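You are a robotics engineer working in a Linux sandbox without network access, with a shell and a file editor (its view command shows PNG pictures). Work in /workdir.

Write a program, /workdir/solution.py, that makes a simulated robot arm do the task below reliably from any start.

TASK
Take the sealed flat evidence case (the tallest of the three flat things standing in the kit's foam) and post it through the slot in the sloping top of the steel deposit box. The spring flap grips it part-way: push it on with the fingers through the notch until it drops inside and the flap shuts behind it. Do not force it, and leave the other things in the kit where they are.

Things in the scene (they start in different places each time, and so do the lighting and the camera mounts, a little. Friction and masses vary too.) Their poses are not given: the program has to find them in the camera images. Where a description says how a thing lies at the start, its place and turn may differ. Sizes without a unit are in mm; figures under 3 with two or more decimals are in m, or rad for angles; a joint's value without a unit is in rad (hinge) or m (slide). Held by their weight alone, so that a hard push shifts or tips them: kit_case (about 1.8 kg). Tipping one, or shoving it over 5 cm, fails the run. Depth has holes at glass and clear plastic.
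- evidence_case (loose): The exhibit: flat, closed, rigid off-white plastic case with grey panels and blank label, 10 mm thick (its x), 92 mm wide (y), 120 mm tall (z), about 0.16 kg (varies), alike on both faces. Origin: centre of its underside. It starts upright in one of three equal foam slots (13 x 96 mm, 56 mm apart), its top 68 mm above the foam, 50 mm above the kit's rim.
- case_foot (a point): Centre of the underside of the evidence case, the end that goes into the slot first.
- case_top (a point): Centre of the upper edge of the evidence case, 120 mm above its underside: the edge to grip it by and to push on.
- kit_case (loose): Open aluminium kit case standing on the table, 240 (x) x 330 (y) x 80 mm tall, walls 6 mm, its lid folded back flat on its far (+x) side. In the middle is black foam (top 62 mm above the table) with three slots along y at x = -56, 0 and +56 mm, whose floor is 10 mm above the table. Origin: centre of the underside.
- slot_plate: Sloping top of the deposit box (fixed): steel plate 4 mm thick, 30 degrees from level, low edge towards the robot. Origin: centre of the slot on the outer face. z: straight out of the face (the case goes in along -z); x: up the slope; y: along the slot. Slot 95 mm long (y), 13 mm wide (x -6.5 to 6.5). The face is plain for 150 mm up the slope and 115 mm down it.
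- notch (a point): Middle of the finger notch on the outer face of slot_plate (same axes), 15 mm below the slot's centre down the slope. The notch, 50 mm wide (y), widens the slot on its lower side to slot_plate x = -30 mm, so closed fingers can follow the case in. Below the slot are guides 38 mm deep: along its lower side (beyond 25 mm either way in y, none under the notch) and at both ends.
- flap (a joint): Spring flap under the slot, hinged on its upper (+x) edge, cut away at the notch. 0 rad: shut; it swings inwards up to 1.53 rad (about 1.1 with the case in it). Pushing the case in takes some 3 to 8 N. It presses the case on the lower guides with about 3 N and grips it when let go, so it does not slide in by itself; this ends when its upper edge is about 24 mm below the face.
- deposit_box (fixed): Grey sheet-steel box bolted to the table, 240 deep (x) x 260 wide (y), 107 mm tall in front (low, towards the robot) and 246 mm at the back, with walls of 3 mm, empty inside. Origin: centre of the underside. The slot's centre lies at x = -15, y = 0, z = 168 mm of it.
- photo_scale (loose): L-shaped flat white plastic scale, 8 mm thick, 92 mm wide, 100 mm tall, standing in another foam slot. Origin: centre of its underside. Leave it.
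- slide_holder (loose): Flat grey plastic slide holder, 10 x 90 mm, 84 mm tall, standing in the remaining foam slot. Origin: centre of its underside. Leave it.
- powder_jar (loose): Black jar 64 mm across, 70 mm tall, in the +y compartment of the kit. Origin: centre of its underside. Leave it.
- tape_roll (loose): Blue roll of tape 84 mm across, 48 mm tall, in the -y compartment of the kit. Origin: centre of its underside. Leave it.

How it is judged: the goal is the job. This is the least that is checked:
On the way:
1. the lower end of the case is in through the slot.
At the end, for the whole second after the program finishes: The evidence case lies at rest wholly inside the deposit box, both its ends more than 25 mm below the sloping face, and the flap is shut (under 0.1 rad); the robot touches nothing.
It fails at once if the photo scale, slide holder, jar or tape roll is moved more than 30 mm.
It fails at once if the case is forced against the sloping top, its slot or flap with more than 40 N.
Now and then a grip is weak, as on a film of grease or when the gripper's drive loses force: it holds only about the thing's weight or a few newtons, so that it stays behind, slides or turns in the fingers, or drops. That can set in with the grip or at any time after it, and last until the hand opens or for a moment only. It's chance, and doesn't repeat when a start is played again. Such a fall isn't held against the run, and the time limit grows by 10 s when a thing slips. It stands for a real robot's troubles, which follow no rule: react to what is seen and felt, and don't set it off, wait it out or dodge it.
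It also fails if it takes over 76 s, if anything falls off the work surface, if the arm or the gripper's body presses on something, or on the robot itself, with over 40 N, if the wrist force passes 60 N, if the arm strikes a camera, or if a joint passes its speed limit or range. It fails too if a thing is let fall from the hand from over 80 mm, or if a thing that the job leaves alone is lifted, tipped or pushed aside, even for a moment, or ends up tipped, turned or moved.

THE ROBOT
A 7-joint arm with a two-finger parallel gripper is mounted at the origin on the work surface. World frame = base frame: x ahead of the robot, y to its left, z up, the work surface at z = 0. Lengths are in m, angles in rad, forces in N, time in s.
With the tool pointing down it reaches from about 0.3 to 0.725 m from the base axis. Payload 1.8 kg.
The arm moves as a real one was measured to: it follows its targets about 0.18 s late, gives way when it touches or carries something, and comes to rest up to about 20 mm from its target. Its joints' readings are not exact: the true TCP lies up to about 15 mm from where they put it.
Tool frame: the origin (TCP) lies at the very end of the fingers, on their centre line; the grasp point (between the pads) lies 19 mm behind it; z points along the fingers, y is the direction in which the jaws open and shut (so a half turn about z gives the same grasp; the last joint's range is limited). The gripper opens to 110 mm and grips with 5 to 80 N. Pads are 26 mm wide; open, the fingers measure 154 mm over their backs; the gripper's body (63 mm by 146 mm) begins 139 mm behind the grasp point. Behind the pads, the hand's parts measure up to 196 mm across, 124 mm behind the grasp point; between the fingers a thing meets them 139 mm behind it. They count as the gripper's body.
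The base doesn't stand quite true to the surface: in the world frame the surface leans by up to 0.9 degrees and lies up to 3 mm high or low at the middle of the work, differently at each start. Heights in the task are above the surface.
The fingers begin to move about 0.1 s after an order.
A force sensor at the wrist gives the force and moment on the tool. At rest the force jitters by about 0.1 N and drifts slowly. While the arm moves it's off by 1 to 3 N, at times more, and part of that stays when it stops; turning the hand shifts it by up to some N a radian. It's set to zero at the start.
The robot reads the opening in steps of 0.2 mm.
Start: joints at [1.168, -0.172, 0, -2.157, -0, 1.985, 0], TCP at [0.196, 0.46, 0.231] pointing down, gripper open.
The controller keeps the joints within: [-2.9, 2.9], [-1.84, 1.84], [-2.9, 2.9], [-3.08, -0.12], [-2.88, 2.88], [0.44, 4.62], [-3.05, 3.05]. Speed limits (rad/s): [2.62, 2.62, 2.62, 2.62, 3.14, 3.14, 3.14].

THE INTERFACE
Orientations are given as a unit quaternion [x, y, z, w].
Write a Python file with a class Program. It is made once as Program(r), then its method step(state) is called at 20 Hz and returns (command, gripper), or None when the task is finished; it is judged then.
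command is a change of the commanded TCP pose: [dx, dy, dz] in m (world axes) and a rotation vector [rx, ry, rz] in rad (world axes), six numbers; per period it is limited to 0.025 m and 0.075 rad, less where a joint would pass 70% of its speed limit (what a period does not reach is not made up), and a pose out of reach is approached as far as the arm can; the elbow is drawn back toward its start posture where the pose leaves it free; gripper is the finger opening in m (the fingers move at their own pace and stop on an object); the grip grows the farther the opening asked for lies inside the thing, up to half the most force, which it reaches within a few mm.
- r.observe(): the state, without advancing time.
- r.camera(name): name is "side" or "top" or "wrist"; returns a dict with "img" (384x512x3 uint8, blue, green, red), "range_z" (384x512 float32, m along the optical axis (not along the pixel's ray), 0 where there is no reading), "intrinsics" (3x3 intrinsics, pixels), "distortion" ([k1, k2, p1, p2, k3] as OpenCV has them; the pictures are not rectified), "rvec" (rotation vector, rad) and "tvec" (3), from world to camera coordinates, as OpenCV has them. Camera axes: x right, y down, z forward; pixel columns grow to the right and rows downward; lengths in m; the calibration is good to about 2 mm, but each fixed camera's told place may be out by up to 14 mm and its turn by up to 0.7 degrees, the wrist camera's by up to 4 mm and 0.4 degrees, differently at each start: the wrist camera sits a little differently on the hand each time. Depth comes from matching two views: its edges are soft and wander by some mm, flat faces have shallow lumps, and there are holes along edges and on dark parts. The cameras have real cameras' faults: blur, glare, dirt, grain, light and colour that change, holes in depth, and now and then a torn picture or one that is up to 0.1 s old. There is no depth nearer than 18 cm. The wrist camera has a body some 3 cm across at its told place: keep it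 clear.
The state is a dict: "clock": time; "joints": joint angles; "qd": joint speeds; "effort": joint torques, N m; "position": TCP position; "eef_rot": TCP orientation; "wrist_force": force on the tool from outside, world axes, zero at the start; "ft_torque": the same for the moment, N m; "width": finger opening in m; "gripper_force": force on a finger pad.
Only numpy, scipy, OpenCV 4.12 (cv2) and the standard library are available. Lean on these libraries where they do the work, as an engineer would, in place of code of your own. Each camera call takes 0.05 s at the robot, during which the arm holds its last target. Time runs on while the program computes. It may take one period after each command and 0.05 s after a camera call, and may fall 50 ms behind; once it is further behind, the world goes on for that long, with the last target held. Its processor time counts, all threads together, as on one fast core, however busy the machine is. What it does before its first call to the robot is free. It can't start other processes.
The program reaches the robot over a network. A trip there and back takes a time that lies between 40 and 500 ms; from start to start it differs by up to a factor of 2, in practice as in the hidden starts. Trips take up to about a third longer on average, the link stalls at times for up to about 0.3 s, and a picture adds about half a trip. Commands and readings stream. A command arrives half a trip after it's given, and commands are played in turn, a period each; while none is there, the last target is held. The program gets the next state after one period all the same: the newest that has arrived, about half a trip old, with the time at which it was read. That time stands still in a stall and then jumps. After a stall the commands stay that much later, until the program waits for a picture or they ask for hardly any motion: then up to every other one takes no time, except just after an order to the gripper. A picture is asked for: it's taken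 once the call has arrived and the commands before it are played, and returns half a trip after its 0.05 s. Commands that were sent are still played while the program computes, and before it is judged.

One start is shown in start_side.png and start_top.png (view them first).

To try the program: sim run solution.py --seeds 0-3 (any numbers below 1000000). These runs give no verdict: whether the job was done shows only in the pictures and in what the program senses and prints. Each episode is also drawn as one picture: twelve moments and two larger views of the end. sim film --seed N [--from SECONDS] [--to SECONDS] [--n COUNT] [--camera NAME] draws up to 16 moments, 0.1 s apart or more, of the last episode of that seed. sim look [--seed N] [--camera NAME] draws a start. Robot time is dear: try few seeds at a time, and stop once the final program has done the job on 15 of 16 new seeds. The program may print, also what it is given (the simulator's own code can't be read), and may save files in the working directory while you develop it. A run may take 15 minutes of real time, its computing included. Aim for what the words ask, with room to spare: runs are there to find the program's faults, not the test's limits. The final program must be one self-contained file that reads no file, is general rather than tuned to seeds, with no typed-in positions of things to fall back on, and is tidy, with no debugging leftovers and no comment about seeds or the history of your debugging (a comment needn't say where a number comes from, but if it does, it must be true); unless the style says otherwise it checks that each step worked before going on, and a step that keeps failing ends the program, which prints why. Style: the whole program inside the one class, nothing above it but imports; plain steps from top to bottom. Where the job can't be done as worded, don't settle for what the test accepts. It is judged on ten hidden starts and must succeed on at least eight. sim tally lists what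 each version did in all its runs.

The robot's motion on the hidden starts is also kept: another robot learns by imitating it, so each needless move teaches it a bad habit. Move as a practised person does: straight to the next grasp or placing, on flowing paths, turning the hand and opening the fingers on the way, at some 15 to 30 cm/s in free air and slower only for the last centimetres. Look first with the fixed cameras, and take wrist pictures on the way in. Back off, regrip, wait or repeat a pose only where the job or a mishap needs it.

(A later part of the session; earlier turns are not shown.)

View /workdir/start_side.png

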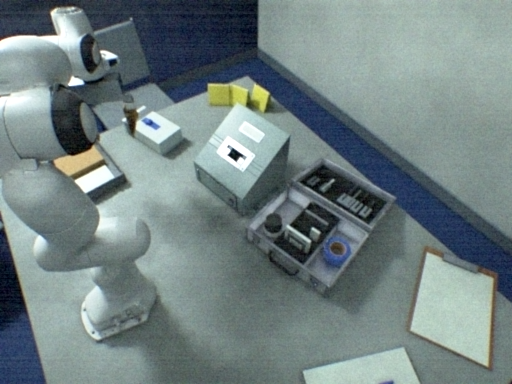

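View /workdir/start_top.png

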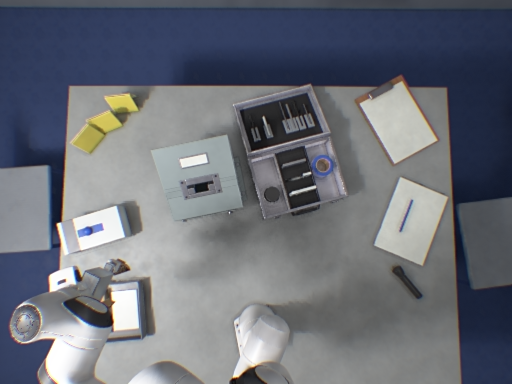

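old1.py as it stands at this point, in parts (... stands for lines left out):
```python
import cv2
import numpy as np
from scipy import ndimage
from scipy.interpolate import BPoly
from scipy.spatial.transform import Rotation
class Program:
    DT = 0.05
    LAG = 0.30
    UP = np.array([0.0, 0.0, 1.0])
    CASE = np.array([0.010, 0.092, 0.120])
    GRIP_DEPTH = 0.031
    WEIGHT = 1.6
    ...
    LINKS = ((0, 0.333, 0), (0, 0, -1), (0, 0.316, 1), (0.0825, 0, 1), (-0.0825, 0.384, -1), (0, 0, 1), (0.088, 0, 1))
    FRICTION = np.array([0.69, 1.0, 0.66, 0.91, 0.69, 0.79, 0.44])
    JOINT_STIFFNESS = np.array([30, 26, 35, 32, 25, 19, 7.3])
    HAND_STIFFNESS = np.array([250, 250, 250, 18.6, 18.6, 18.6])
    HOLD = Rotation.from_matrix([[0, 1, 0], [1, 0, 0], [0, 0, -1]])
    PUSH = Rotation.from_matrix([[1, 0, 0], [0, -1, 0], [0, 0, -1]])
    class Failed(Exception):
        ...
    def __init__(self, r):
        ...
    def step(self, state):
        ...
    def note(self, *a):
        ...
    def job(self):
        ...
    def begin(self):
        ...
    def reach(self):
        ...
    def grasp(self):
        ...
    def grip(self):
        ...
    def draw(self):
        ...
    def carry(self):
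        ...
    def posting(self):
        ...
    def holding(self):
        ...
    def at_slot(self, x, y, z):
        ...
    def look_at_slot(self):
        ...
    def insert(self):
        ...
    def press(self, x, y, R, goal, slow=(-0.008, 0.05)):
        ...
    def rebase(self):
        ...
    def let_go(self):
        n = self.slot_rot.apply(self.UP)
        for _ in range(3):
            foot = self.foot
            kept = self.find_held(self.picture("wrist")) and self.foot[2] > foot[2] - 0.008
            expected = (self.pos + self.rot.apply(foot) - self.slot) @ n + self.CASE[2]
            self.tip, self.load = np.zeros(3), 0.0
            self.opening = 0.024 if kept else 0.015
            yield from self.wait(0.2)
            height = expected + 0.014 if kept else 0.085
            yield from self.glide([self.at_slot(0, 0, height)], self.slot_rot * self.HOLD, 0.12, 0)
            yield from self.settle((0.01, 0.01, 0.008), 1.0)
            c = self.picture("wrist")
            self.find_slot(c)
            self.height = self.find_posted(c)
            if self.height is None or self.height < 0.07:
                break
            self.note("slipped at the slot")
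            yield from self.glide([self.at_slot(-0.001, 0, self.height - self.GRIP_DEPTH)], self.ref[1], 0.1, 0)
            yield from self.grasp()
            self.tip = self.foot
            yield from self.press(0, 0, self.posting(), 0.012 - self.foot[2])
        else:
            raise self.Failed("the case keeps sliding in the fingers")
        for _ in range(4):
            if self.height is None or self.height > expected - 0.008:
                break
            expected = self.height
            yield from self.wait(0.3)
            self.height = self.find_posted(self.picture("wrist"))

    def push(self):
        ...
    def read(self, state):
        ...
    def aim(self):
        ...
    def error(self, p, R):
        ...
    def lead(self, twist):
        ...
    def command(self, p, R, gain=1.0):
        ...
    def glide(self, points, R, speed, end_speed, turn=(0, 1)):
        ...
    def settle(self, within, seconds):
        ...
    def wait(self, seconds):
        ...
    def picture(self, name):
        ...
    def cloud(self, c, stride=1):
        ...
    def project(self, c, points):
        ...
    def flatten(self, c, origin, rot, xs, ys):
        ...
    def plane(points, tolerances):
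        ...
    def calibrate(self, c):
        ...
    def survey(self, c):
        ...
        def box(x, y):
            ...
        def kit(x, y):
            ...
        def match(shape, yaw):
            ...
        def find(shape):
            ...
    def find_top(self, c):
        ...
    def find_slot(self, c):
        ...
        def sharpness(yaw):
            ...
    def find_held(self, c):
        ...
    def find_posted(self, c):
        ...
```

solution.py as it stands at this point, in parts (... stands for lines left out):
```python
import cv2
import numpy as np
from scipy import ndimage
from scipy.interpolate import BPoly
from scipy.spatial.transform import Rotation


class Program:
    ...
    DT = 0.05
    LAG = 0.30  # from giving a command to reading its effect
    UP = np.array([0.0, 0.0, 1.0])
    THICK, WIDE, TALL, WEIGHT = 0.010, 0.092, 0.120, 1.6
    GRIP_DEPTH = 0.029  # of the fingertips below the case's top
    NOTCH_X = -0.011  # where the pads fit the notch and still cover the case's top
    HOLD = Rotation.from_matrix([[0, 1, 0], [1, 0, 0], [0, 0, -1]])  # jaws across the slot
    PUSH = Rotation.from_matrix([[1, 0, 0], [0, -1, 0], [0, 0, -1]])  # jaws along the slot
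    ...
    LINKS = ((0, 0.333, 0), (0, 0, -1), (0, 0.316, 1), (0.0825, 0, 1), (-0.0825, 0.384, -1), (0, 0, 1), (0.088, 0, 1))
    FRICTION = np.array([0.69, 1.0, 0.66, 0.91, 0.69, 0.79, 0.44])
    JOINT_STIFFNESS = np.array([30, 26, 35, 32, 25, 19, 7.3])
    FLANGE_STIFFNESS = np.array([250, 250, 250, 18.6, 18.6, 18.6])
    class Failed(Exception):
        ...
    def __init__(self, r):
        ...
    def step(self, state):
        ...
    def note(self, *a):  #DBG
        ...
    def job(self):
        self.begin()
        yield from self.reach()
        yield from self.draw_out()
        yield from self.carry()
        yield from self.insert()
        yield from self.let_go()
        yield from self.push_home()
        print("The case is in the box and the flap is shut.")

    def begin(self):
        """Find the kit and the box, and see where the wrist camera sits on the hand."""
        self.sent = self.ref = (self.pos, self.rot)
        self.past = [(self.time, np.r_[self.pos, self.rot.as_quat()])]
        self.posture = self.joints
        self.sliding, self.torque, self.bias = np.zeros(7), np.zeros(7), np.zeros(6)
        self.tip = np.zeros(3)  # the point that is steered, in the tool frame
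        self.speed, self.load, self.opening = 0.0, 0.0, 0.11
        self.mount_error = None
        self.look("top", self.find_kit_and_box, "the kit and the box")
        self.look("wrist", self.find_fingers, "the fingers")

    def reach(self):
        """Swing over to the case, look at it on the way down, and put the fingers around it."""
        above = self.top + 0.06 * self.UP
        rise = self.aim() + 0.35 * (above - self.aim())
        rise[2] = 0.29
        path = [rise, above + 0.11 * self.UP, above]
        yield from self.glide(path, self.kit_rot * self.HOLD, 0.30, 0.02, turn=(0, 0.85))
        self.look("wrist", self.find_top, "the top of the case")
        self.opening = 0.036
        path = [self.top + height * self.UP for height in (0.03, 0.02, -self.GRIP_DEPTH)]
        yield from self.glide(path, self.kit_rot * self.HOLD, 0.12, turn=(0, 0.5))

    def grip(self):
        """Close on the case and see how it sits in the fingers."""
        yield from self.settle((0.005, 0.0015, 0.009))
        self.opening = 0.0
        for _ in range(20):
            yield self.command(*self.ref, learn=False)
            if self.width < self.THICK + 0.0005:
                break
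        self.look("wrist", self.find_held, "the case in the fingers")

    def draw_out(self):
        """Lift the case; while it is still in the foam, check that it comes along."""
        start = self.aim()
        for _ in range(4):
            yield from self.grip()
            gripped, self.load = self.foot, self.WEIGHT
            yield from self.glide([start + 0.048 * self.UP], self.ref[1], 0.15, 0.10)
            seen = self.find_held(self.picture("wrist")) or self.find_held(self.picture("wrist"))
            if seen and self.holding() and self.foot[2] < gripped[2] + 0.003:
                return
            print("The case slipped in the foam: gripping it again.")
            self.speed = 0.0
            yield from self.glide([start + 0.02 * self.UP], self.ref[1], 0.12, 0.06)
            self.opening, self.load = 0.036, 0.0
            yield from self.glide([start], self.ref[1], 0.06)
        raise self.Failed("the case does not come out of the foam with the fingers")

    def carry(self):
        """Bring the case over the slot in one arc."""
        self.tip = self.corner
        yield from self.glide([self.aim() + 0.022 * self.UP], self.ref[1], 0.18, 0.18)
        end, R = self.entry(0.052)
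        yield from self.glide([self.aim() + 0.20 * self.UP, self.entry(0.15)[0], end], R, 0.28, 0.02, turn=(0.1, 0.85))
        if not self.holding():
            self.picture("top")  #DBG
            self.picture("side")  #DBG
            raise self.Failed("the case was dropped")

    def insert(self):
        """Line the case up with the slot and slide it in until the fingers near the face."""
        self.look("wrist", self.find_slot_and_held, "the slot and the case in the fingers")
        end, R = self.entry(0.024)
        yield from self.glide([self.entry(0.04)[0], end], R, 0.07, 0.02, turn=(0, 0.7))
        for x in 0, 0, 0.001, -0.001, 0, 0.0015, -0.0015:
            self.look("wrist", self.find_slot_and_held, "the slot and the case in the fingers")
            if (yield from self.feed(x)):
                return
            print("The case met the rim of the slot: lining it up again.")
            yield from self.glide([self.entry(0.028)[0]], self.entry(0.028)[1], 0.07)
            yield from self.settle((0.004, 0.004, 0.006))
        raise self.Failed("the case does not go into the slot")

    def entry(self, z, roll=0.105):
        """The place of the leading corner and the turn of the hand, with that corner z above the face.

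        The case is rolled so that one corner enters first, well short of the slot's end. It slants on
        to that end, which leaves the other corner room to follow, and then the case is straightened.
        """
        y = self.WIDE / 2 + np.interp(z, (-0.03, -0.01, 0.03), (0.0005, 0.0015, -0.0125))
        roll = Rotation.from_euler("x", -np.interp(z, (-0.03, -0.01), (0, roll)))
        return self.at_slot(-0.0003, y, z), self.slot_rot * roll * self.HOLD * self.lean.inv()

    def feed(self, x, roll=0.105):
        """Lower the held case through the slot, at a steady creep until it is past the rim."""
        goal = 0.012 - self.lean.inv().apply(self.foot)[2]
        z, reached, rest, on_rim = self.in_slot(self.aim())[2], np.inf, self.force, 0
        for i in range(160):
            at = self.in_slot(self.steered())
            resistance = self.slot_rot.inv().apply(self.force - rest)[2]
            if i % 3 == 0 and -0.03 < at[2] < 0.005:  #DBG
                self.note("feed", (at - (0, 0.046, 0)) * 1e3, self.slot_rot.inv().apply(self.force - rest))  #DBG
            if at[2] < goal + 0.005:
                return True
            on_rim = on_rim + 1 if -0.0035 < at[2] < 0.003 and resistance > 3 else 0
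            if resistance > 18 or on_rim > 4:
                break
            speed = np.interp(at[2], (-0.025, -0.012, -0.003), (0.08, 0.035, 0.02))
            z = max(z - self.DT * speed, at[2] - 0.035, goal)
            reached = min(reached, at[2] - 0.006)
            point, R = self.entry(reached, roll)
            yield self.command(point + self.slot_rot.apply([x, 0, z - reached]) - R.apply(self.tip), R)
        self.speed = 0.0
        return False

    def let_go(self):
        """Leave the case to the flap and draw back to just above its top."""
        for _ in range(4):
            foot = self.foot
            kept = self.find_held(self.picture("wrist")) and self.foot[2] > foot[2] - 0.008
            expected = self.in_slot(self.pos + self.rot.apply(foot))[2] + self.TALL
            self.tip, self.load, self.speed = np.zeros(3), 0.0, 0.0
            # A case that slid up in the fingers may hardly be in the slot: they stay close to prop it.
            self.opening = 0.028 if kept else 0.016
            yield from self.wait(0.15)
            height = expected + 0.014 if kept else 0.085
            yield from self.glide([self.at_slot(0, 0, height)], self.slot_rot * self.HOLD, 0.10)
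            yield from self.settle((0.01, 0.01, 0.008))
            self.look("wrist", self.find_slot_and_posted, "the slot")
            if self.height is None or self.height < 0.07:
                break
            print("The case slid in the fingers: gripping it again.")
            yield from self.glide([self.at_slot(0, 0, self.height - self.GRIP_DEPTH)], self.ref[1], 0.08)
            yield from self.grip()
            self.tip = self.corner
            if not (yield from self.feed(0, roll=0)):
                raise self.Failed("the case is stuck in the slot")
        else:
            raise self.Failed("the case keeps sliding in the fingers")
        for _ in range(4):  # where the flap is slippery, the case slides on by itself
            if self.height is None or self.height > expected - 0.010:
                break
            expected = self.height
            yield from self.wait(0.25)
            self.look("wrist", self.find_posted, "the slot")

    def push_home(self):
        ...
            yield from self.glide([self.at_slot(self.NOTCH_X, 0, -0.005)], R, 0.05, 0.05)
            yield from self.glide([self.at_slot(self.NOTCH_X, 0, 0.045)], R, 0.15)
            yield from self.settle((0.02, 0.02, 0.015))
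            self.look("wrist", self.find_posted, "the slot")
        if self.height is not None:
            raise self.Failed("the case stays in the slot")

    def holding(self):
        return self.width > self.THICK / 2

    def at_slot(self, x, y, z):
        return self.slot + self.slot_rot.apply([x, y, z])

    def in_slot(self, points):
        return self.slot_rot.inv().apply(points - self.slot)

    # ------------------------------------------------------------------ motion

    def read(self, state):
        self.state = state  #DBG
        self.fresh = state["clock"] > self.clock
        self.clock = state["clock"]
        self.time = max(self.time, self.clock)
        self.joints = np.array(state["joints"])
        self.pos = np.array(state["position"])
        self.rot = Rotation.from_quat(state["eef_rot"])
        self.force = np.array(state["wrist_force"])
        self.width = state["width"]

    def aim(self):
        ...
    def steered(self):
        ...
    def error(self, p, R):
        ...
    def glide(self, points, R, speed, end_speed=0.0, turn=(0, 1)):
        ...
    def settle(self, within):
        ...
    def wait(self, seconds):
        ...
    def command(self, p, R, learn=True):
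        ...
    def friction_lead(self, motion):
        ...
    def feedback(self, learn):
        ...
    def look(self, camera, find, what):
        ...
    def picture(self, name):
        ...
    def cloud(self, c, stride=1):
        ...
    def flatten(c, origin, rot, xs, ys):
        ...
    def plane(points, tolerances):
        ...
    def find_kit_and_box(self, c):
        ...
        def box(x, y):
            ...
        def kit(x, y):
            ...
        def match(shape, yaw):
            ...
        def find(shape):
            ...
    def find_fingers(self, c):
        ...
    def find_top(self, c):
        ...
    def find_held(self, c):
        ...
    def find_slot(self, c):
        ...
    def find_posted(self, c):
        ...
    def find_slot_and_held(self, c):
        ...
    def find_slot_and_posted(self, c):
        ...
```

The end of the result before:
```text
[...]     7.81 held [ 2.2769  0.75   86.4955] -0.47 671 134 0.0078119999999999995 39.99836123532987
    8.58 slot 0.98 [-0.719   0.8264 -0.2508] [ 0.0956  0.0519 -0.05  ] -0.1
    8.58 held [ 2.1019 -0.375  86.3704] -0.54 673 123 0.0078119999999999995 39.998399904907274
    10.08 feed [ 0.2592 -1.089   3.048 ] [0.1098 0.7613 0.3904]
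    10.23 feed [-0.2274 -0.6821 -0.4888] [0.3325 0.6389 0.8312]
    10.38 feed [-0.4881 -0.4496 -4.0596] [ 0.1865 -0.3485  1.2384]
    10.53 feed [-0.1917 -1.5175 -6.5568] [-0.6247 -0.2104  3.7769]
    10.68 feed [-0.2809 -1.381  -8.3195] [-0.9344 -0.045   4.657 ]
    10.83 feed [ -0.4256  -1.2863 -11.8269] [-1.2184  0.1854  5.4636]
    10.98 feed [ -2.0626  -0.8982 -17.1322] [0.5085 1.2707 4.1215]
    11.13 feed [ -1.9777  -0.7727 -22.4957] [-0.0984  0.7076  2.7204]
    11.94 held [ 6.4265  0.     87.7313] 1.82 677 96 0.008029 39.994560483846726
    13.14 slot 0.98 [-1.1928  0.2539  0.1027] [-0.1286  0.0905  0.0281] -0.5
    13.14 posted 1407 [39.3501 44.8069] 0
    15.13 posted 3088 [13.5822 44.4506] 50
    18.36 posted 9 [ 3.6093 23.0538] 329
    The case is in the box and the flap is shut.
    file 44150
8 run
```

```bash
cd /workdir; python3 - <<'E'
import pickle,glob
log,pics=pickle.load(open('data/r_23353.pkl','rb'))
for l in log:
    s=l[0]
    if 5.1<s['clock']<8.5:print(round(s['clock'],2),round(s['position'][2]*1e3,1),s['width'],round(s['gripper_force'],1),l[6])
for f in glob.glob('data/r_*'):
    log,pics=pickle.load(open(f,'rb'));g=[l[0]['gripper_force'] for l in log if .006<l[0]['width']<.0105 and l[6]==0];print(f,sum(x<30 for x in g),end='; ')
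E
cat > weakA.txt <<'E'
_Q=Program
class Program(_Q):
    def feed(s,x,roll=.105):
        if not hasattr(s,'_w'): s._w=1; s.opening=0.0096
        return (yield from super().feed(x,roll))
E
cat solution.py wrap.txt weakA.txt > devA.py; sim run devA.py --seeds 18-19 | grep -v "mount\|survey" | cut -c1-120
```

```text
5.11 110.9 0.036022 0.0 0.0
5.16 108.6 0.036022 0.0 0.0
5.21 107.3 0.036022 0.0 0.0
5.26 106.7 0.026907999999999998 0.0 0.0
5.31 106.5 0.011283999999999999 0.2 0.0
5.55 106.4 0.009330999999999999 10.7 0.0
5.6 106.2 0.009548 7.5 0.0
5.65 106.1 0.009548 7.1 0.0
5.7 106.0 0.009548 7.1 0.0
5.73 106.0 0.009548 7.1 0.0
5.8 106.3 0.009548 7.1 0.0
5.85 107.2 0.009548 7.1 0.0
5.9 108.8 0.009548 7.1 0.0
5.94 110.9 0.009548 7.1 0.0
6.0 115.1 0.009548 7.1 0.0
6.05 120.0 0.009330999999999999 7.1 0.0
6.3 154.1 0.000434 0.0 0.0
6.35 160.4 0.000434 0.0 0.0
6.39 164.5 0.000434 0.0 0.0
6.45 168.2 0.000434 0.0 0.0
6.5 169.6 0.000434 0.0 0.0
6.55 169.7 0.000434 0.0 0.0
6.6 168.7 0.000434 0.0 0.0
6.65 166.9 0.000434 0.0 0.0
6.69 164.6 0.000434 0.0 0.0
6.75 160.6 0.000434 0.0 0.036
6.8 156.4 0.000434 0.0 0.036
6.85 151.6 0.000434 0.0 0.036
6.88 148.2 0.000434 0.0 0.036
6.95 141.3 0.000434 0.0 0.036
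7.0 136.2 0.009548 1.3 0.036
7.03 133.8 0.01736 0.0 0.036
7.03 133.8 0.01736 0.0 0.036
7.15 123.0 0.03472 0.0 0.036
7.2 119.2 0.035588 0.0 0.036
7.25 116.3 0.035805 0.0 0.036
7.29 114.3 0.036022 0.0 0.036
7.35 112.2 0.036022 0.0 0.036
7.4 110.7 0.036022 0.0 0.036
7.45 109.6 0.036022 0.0 0.036
7.49 109.0 0.036022 0.0 0.036
7.55 108.6 0.036022 0.0 0.036
7.6 108.6 0.036022 0.0 0.036
7.65 108.6 0.036022 0.0 0.0
7.7 108.5 0.036022 0.0 0.0
7.75 108.5 0.036022 0.0 0.0
7.8 108.4 0.036022 0.0 0.0
7.85 108.4 0.036022 0.0 0.0
7.9 108.3 0.036022 0.0 0.0
7.95 108.2 0.029078 0.0 0.0
8.0 108.1 0.013453999999999999 0.0 0.0
8.3 108.1 0.0078119999999999995 40.0 0.0
8.35 108.1 0.0078119999999999995 40.0 0.0
8.4 108.1 0.0078119999999999995 40.0 0.0
8.45 108.1 0.0078119999999999995 40.0 0.0
data/r_23353.pkl 11; data/r_23066.pkl 1; data/r_41337.pkl 1; data/r_40627.pkl 0; data/r_50039.pkl 0; data/r_27862.pkl 0; data/r_9091.pkl 1; data/r_2254.pkl 0; data/r_44150.pkl 1; data/r_12394.pkl 0; data/r_9362.pkl 0; data/r_22041.pkl 2; data/r_40573.pkl 0; data/r_36051.pkl 0; data/r_41663.pkl 1; data/r_35721.pkl 1; data/r_24640.pkl 1; data/r_3202.pkl 1; seed 18: ran (20.26 s, 0.07 s of it while the program computed)
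  peaks (forces smoothed over 0.04 s; joint_speed as a share of its limit): {'wrist_N': 4.04, 'joint_speed': 0.37}
  printed:
    3.86 top 1175 [  1.5879 -58.5652  29.839    9.9744] -1.0384080353204883
    4.96 settle 3 [-1.0937  1.3348 -1.9485]
    5.42 held [ 0.2385  0.25   85.8732] 0.02 612 206 0.008029 39.993726964779626
    6.13 held [ 0.169  -0.125  85.8636] -0.1 613 232 0.008029 39.994885555333894
    8.65 slot 0.96 [ -0.1666 -11.9328  15.2182] [-1.0671 -1.6212 -0.7655] -0.2
    8.65 held [-0.4412  0.25   85.7104] -0.43 604 232 0.008029 39.997367303099054
    9.22 slot 0.95 [-0.3041  0.5101 -0.1311] [0.0828 0.0431 0.2667] 0.2
    9.22 held [-0.8066  0.25   85.4338] -0.6 610 232 0.008029 39.9973695943163
    10.58 feed [-1.3351 -3.455   2.5806] [ 0.7827 -0.1726  0.6231]
    10.73 feed [-1.228  -2.5196 -0.4143] [ 1.0447 -0.5311  0.4751]
    10.88 feed [-0.8175 -1.3713 -3.3288] [ 1.4356 -0.5419  0.9098]
    11.03 feed [-0.3721 -0.3638 -6.1006] [ 0.6923 -1.1915  2.6821]
    11.18 feed [ 0.5258 -0.0345 -7.1158] [ 0.0568 -1.4477  4.0747]
    11.33 feed [ 2.0423  0.5761 -8.7771] [-0.0459 -1.3262  5.1831]
    11.48 feed [  2.3528   0.7431 -12.6907] [-0.141  -0.8153  5.7822]
    11.63 feed [  0.948    1.1958 -17.8683] [ 0.5656 -0.2735  5.1276]
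    11.78 feed [  0.3226   1.4764 -24.8848] [ 0.664  -0.0521  2.0389]
    12.59 held [-0.837   0.75   85.3696] -0.61 612 161 0.009765 4.862920492887497
    13.59 settle 2 [-1.4681 -3.6163 -6.496 ]
    13.82 slot 0.92 [-2.0898  0.5919 -0.1964] [-0.0478  0.0059 -0.1387] -0.5
    13.82 posted 1384 [42.1615 45.1477] 0
    15.74 posted 3220 [13.2064 45.0367] 1
    15.74 push [-12.0809  -0.3653  58.749 ] [0. 0. 0.]
    16.05 push [-10.9018  -1.1779  57.0725] [-0.359  -0.0097  1.1023]
    16.35 push [-11.4392  -2.7602  39.1559] [-0.2164  0.3655  0.1883]
    16.65 push [-12.7412  -2.3532  21.1556] [-0.5041 -0.7306  1.4222]
    16.95 push [-12.4975  -1.2994   3.8792] [-1.3311  0.5959  1.3553]
    17.25 push [-12.262   -0.9191 -14.5682] [-0.8646 -0.2118  0.4855]
    18.75 settle 0 [ -3.4031   1.0892 -14.3155]
    18.93 posted 8 [ 0.2927 26.2646] 335
    The case is in the box and the flap is shut.
    file 33462
seed 19: ran (17.41 s, 0.11 s of it while the program computed)
  peaks (forces smoothed over 0.04 s; joint_speed as a share of its limit): {'wrist_N': 5.13, 'joint_speed': 0.38}
  printed:
    4.44 top 1165 [-12.5802 -68.8826  18.8305   5.0907] -0.14267623086871759
    5.55 settle 1 [-2.474   0.2028  5.3429]
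    6.09 held [-2.8831  0.375  86.695 ] -0.98 613 185 0.008029 39.97978202998638
    6.86 held [-2.5294  0.375  86.8711] -0.83 599 215 0.008029 39.98810302286215
    9.91 slot 0.97 [ -6.2581 -17.4311  15.3012] [ 0.3659 -1.3234  0.8391] -0.1
    9.91 held [-3.2083  0.375  86.5943] -1.04 608 216 0.008029 39.992944061050366
    10.59 slot 0.97 [-0.9923  0.2353 -0.146 ] [ 0.1234  0.0257 -0.3108] -0.4
    10.59 held [-3.0914  0.375  86.5801] -0.96 606 220 0.008029 39.993238503516295
    11.94 feed [-1.3193 -3.5067  3.2889] [0.5982 0.0163 0.3938]
    12.09 feed [-1.1455 -2.1485 -0.096 ] [0.4216 0.4717 0.6744]
    12.24 feed [-1.371  -1.2877 -2.2226] [ 0.8905 -0.492   0.0749]
    12.39 feed [-0.6301 -0.9351 -4.1519] [0.4803 0.0751 0.4195]
    12.54 feed [ 0.2799 -0.4902 -5.9325] [ 0.5081 -1.1306  2.7917]
    12.69 feed [ 1.98    1.0134 -6.577 ] [-0.1015 -0.9275  4.3921]
    12.84 feed [ 2.6779  0.8872 -8.0699] [-0.3913 -1.0843  5.4389]
    12.99 feed [  3.8253   0.4007 -10.5412] [-0.6002 -1.2902  5.7298]
    13.14 feed [  1.9482   0.0898 -15.8012] [-1.2151 -0.6794  3.719 ]
    13.29 feed [  0.1731   0.4621 -23.8115] [-0.3327 -0.6662  3.4222]
    14.35 held [-2.763   0.25   86.9925] -0.8 595 128 0.009765 5.025663524866104
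    15.61 settle 8 [-1.2492 -5.6112 -0.2302]
    16.01 slot 0.96 [-1.7504  0.6959 -0.1542] [-0.0095  0.0386  0.3977] -0.2
    16.01 posted 5 [45.7957 48.0292] 184
    The case is in the box and the flap is shut.
    file 21237
seed 18 drawn, picture: /workdir/pics/film_29_18.png
seed 19 drawn, picture: /workdir/pics/film_29_19.png
2 run
```

```bash
cd /workdir; python3 - <<'E'
s=open('solution.py').read()
a=s.index("    def grip(self)");b=s.index("    def carry(self)")
s=s[:a]+'''    def grip(self):
        """Close on the case, see how it sits in the fingers, and feel that the grip is firm."""
        yield from self.settle((0.005, 0.0015, 0.009))
        for _ in range(4):
            self.opening = 0.0
            for _ in range(20):
                yield self.command(*self.ref, learn=False)
                if self.width < self.THICK + 0.0005:
                    break
            self.look("wrist", self.find_held, "the case in the fingers")
            for _ in range(5):
                if self.firm():
                    return
                yield self.command(*self.ref, learn=False)
            print("The grip is weak: closing the fingers again.")
            self.opening = 0.018
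            yield from self.wait(0.3)
        raise self.Failed("the grip stays weak")

    def draw_out(self):
        """Lift the case; while it is still in the foam, check that it comes along."""
        start = self.aim()
        for _ in range(4):
            yield from self.grip()
            gripped, self.load = self.foot, self.WEIGHT
            yield from self.glide([start + 0.042 * self.UP], self.ref[1], 0.15, 0.10)
            seen = self.find_held(self.picture("wrist")) or self.find_held(self.picture("wrist"))
            if self.firm() and not (seen and self.foot[2] > gripped[2] + 0.003):
                return
            print("The case slipped in the foam: gripping it again.")
            self.speed = 0.0
            if self.holding():
                yield from self.glide([start + 0.02 * self.UP], self.ref[1], 0.10)
            self.opening, self.load = 0.036, 0.0
            yield from self.wait(0.25)
            yield from self.glide([start], self.ref[1], 0.08)
        raise self.Failed("the case does not come out of the foam with the fingers")

'''+s[b:]
s=s.replace("self.aim() + 0.022 * self.UP","self.aim() + 0.028 * self.UP")
s=s.replace('''    def holding(self):
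        return self.width > self.THICK / 2
''','''    def holding(self):
        return self.width > self.THICK / 2

    def firm(self):
        return self.holding() and self.pad_force > 20
''').replace('''        self.width = state["width"]
''','''        self.width = state["width"]
        self.pad_force = state["gripper_force"]
''')
open('solution.py','w').write(s)
E
sed -i 's/0.0096/0.00992/' weakA.txt; cat solution.py wrap.txt weakA.txt > devA.py; sim run devA.py --seeds 18-19 | grep -v "mount\|survey\|push" | cut -c1-120
```

```text
seed 18: ran (20.11 s)
  peaks (forces smoothed over 0.04 s; joint_speed as a share of its limit): {'wrist_N': 4.33, 'joint_speed': 0.37}
  printed:
    3.81 top 1174 [  1.5647 -58.1823  29.3853   9.9828] -1.1369558751017268
    4.87 settle 2 [-0.5927  1.435   0.9142]
    5.33 held [-0.045  0.    86.013] -0.0 650 199 0.008029 39.995485765193735
    5.98 held [-0.2335  0.     86.2531] -0.11 657 225 0.008029 39.995711936403495
    8.51 slot 0.96 [ -0.2308 -11.9061  15.2261] [-1.0609 -1.6349 -0.7737] -0.1
    8.51 held [-0.7472  0.125  85.8619] -0.4 655 233 0.008029 39.997769049123235
    9.08 slot 0.94 [-0.5088  0.4417 -0.1792] [0.0863 0.0401 0.1773] -0.2
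    9.08 held [-0.375  -0.25   86.2044] -0.02 646 238 0.008029 39.99777672964228
    10.43 feed [-0.3315 -3.0317  2.497 ] [-0.322   0.5618 -0.1314]
    10.58 feed [-0.4407 -1.9336 -0.5297] [-0.3102  0.6903 -0.3373]
    10.73 feed [-0.5146 -0.8423 -3.5507] [-0.4145  0.3889 -0.3981]
    10.88 feed [-0.1299 -0.0757 -6.2351] [-0.0758 -0.1995  2.4494]
    11.03 feed [ 1.2283  0.3636 -7.1737] [-0.7517 -0.3706  2.5936]
    11.18 feed [ 2.9888  0.955  -8.9869] [-0.9217 -1.3371  4.6986]
    11.33 feed [  3.795    0.5266 -12.3239] [-1.1063 -0.7197  5.0521]
    11.48 feed [  2.2228   0.9665 -17.6394] [-0.7756 -0.2175  4.5825]
    11.63 feed [  1.2351   1.3242 -24.3456] [-0.3415  0.6341  3.6303]
    12.45 held [ 0.0294  0.     86.1666] 0.06 631 176 0.009982 0.9507217258214951
    13.45 settle 2 [-1.6525 -4.4051 -6.7757]
    13.68 slot 0.91 [-1.9515  0.6898 -0.1451] [-0.0596  0.0387 -0.0333] -0.4
    13.68 posted 1371 [42.4531 45.4463] 0
    15.60 posted 3228 [13.1903 45.3478] 0
    18.61 settle 0 [ -3.2617   1.112  -14.3202]
    18.77 posted 8 [-0.8427 28.1441] 369
    The case is in the box and the flap is shut.
    file 33462
seed 19: ran (20.85 s, 0.06 s of it while the program computed)
  peaks (forces smoothed over 0.04 s; joint_speed as a share of its limit): {'wrist_N': 10.4, 'joint_speed': 0.38}
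  printed:
    4.44 top 1165 [-12.5802 -68.8826  18.8305   5.0907] -0.14267623086871759
    5.55 settle 1 [-2.474   0.2028  5.3429]
    6.09 held [-2.8831  0.375  86.695 ] -0.98 613 185 0.008029 39.97978202998638
    6.78 held [-2.7711  0.375  86.634 ] -0.92 611 223 0.008029 39.987843484198024
    9.86 slot 0.97 [ -6.313  -17.4824  15.2458] [ 0.378  -1.3299  0.8662] 0.4
    9.86 held [-2.4614  0.25   92.577 ] -0.48 556 218 0.007594999999999999 39.9991075519938
    10.54 slot 0.97 [-0.4094  0.3658 -0.0779] [0.0611 0.0366 0.0334] 0.4
    10.54 held [-3.0938  0.75   92.083 ] -0.93 555 202 0.007594999999999999 39.999254340864354
    11.89 feed [-0.0048 -3.069   3.7427] [ 0.0718 -0.4483  0.066 ]
    12.04 feed [-0.0765 -2.8637  3.0535] [ 0.2362 -0.2996  0.133 ]
    12.19 feed [-0.4549 -1.6668 -1.8267] [ 0.2074 -1.0594  2.1574]
    12.34 feed [ 0.5018 -1.6269 -1.867 ] [ 0.1685 -0.8503  2.5874]
    12.49 feed [ 1.7017 -2.1874 -2.3644] [ 0.0981 -1.5928  4.8176]
    The case met the rim of the slot: lining it up again.
    13.79 settle 7 [-1.1927 -0.1598 -3.0266]
    14.09 slot 0.96 [-0.0399  0.7633 -0.1116] [ 0.1337 -0.0237  0.0945] 0.3
    14.09 held [-0.6511 -0.8    92.331 ] 0.41 551 223 0.009982 2.3874787241220474
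    15.61 feed [-1.1354 -4.0653  4.9664] [ 0.4318 -0.2279  0.0621]
    15.76 feed [-1.9289 -3.2335  2.4506] [ 0.3689 -0.3489  0.161 ]
    15.91 feed [-1.6951 -2.7651  0.5054] [-0.0422  0.1875  0.4133]
    16.06 feed [-1.3271 -2.7912 -1.7263] [ 0.1217 -0.1768  2.5497]
    16.21 feed [ 0.6417 -2.412  -2.0333] [-0.2783 -0.2445  3.2108]
    16.36 feed [ 1.9592 -1.093  -3.592 ] [-0.1855 -0.1725  0.8947]
    16.51 feed [ 1.3996 -0.736  -8.4147] [ 0.0589 -1.9566  4.5993]
    16.66 feed [  2.4378  -1.4334 -10.658 ] [-0.2442 -1.1073  4.5995]
    16.81 feed [  1.5057  -1.1434 -13.6221] [-1.1647 -1.8052  5.1346]
    16.96 feed [  2.5981  -0.0085 -16.8188] [-1.1081 -1.695   4.5968]
    17.11 feed [  3.2143  -0.7893 -21.6056] [-1.1547 -1.4017  3.6788]
    18.36 held [ 5.9261  0.8    94.9477] 4.25 540 109 0.009982 1.2530235014855862
    19.32 settle 4 [-2.7594 -4.4295 -7.9425]
    19.51 slot 0.97 [-2.5941  0.1783 -0.1693] [-0.0816  0.087  -0.1164] 0.1
    19.51 posted 11 [4.5477 8.1208] 186
    The case is in the box and the flap is shut.
    file 21237
seed 18 drawn, picture: /workdir/pics/film_31_18.png
seed 19 drawn, picture: /workdir/pics/film_31_19.png
2 run
```

```bash
cd /workdir; python3 - <<'E'
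s=open('solution.py').read()
def rep(a,b):
    global s
    assert a in s,a
    s=s.replace(a,b)
rep('''        yield from self.reach()
        yield from self.draw_out()
        yield from self.carry()
''','''        for _ in range(3):
            yield from self.reach()
            yield from self.draw_out()
            if (yield from self.carry()):
                break
            print("The case slid out of the fingers: looking for it in the foam.")
        else:
            raise self.Failed("the case keeps sliding out of the fingers")
''')
rep('''        self.tip = np.zeros(3)  # the point that is steered, in the tool frame
        self.speed, self.load, self.opening = 0.0, 0.0, 0.11
''','')
rep('''        above = self.top + 0.06 * self.UP
        rise = self.aim() + 0.35 * (above - self.aim())
        rise[2] = 0.29
        path = [rise, above + 0.11 * self.UP, above]
        yield''','''        self.tip = np.zeros(3)  # the point that is steered, in the tool frame
        self.speed, self.load, self.opening = 0.0, 0.0, 0.11
        above = self.top + 0.06 * self.UP
        arc = min(1, np.linalg.norm((above - self.aim())[:2]) / 0.2)
        rise = self.aim() + 0.35 * (above - self.aim())
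        rise[2] = self.aim()[2] + 0.06 * arc
        path = [rise, above + 0.11 * arc * self.UP, above]
        yield''')
rep('"the top of the case"','"the case standing in the foam"')
a=s.index("    def carry(self)");b=s.index("    def entry(self")
s=s[:a]+'''    def carry(self):
        """Bring the case over the slot in one arc; False if it is lost on the way."""
        self.tip = self.corner
        clear = self.aim() + 0.028 * self.UP
        end, R = self.entry(0.052)
        lift = self.glide([clear], self.ref[1], 0.18, 0.18)
        arc = self.glide([clear + 0.20 * self.UP, self.entry(0.15)[0], end], R, 0.28, 0.02, turn=(0.1, 0.85))
        for command in itertools.chain(lift, arc):
            yield command
            if not self.holding():
                return False
        return True

    def insert(self):
        """Line the case up with the slot and slide it in until the fingers near the face."""
        self.look("wrist", self.find_slot_and_held, "the slot and the case in the fingers")
        end, R = self.entry(0.024)
        yield from self.glide([self.entry(0.04)[0], end], R, 0.07, 0.02, turn=(0, 0.7))
        for x, touch in (0, 3), (0, 3), (0.0008, 6), (-0.0008, 6), (0, 10), (0.0015, 10), (-0.0015, 10):
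            self.look("wrist", self.find_slot_and_held, "the slot and the case in the fingers")
            if (yield from self.feed(x, touch, self.ROLL)):
                return
            print("The case met the rim of the slot: lining it up again.")
            end, R = self.entry(0.028)
            yield from self.glide([end], R, 0.07)
            yield from self.settle((0.004, 0.004, 0.006))
        raise self.Failed("the case does not go into the slot")

'''+s[b:]
rep("import cv2\n","import itertools\n\nimport cv2\n")
rep("def entry(self, z, roll=0.105)","def entry(self, z, roll=ROLL)")
rep('''    def feed(self, x, roll=0.105):
        """Lower the held case through the slot, at a steady creep until it is past the rim."""''','''    def feed(self, x, touch, roll):
        """Lower the held case through the slot, at a steady creep until it is past the rim.

        It is aimed x off the middle. False if it presses on the rim with `touch` newtons, or jams.
        """''')
rep("resistance > 3 else","resistance > touch else");rep("resistance > 18","resistance > 16")
rep("self.feed(0, roll=0)","self.feed(0, 10, 0)")
rep("    NOTCH_X =","    ROLL = 0.105  # of the case as it enters the slot, one corner first\n    NOTCH_X =")
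rep('''            expected = self.in_slot(self.pos + self.rot.apply(foot))[2] + self.TALL
''','''            lost = not self.holding()
            expected = self.in_slot(self.pos + self.rot.apply(foot))[2] + self.TALL
''')
rep('''            if self.height is None or self.height < 0.07:
''','''            if lost and self.height is None:
                raise self.Failed("the case was lost at the slot, and it may not be inside")
            if self.height is None or self.height < 0.07:
''')
open('solution.py','w').write(s)
E
cat > weakA.txt <<'E'
_Q=Program
class Program(_Q):
    def feed(s,x,touch,roll):
        first=not hasattr(s,'_w'); s._w=1
        g=super().feed(x,touch,roll)
        try:
            while 1:
                c=next(g)
                if first and s.in_slot(s.steered())[2]<-0.002: s.opening=0.0125
                yield c
        except StopIteration as e: return e.value
    def carry(s):
        if not hasattr(s,'_c'):
            s._c=1; s.opening=0.02
            yield from s.wait(.15); s.opening=0
        return (yield from super().carry())
E
cat solution.py wrap.txt weakA.txt > devA.py; sim run devA.py --seeds 20-21 | grep -v "mount\|survey\|push" | cut -c1-120
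```

```text
seed 20: ran (8.47 s)
  peaks (forces smoothed over 0.04 s; joint_speed as a share of its limit): {'wrist_N': 3.51, 'joint_speed': 0.3}
  printed:
    3.88 top 1072 [  4.4123 -41.9663  45.2888   7.3869] -0.8214686785265009
    4.88 settle 1 [-0.8104  1.0619  4.1132]
    5.33 held [ 0.0034  0.     85.779 ] -1.4 708 118 0.008029 39.94686328097652
    5.97 held [-0.1344  0.     85.9497] -1.32 713 131 0.008029 39.962212525274374
    The case slid out of the fingers: looking for it in the foam.
    6.73 top 489 [ 0.0714  1.5035 38.7662  4.462 ] 0.20581584365698827
    6.87 top 465 [ -0.0011 -33.6332   5.639    9.9321] 0.3922972946373656
    7.00 top 457 [ -0.0035 -34.1148   9.2922   9.8014] 0.0976602826398141
    7.15 top 458 [ -0.1277 -33.5795   6.3795   9.8189] -0.14687274866703792
    Stopped: cannot see the case standing in the foam
    file 5573
seed 21: ran (7.99 s, 0.07 s of it while the program computed)
  peaks (forces smoothed over 0.04 s; joint_speed as a share of its limit): {'wrist_N': 3.06, 'joint_speed': 0.27}
  printed:
    3.02 top 1122 [ -1.852  -60.031   27.5362   5.4596] -0.3882424463556941
    4.42 settle 8 [-0.5474  1.3723 -4.6265]
    4.87 held [ 0.6116  0.     86.5845] -0.73 659 117 0.008029 39.996170570993854
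    5.50 held [ 0.6297 -0.625  86.5789] -0.86 666 130 0.008029 39.998262044427975
    The case slid out of the fingers: looking for it in the foam.
    6.24 top 479 [ 1.3741  2.3667 31.8724 17.5691] 1.1187824409244762
    6.39 top 538 [  1.361  -15.6646  31.2063  16.7667] -0.32643731425618877
    6.53 top 540 [  1.3792 -15.8044  31.4994  17.0338] 0.8396746411574273
    6.67 top 550 [  1.4481 -14.6812  31.0194  17.062 ] 0.6196472485289719
    Stopped: cannot see the case standing in the foam
    file 26491
seed 20 drawn, picture: /workdir/pics/film_33_20.png
seed 21 drawn, picture: /workdir/pics/film_33_21.png
2 run
```

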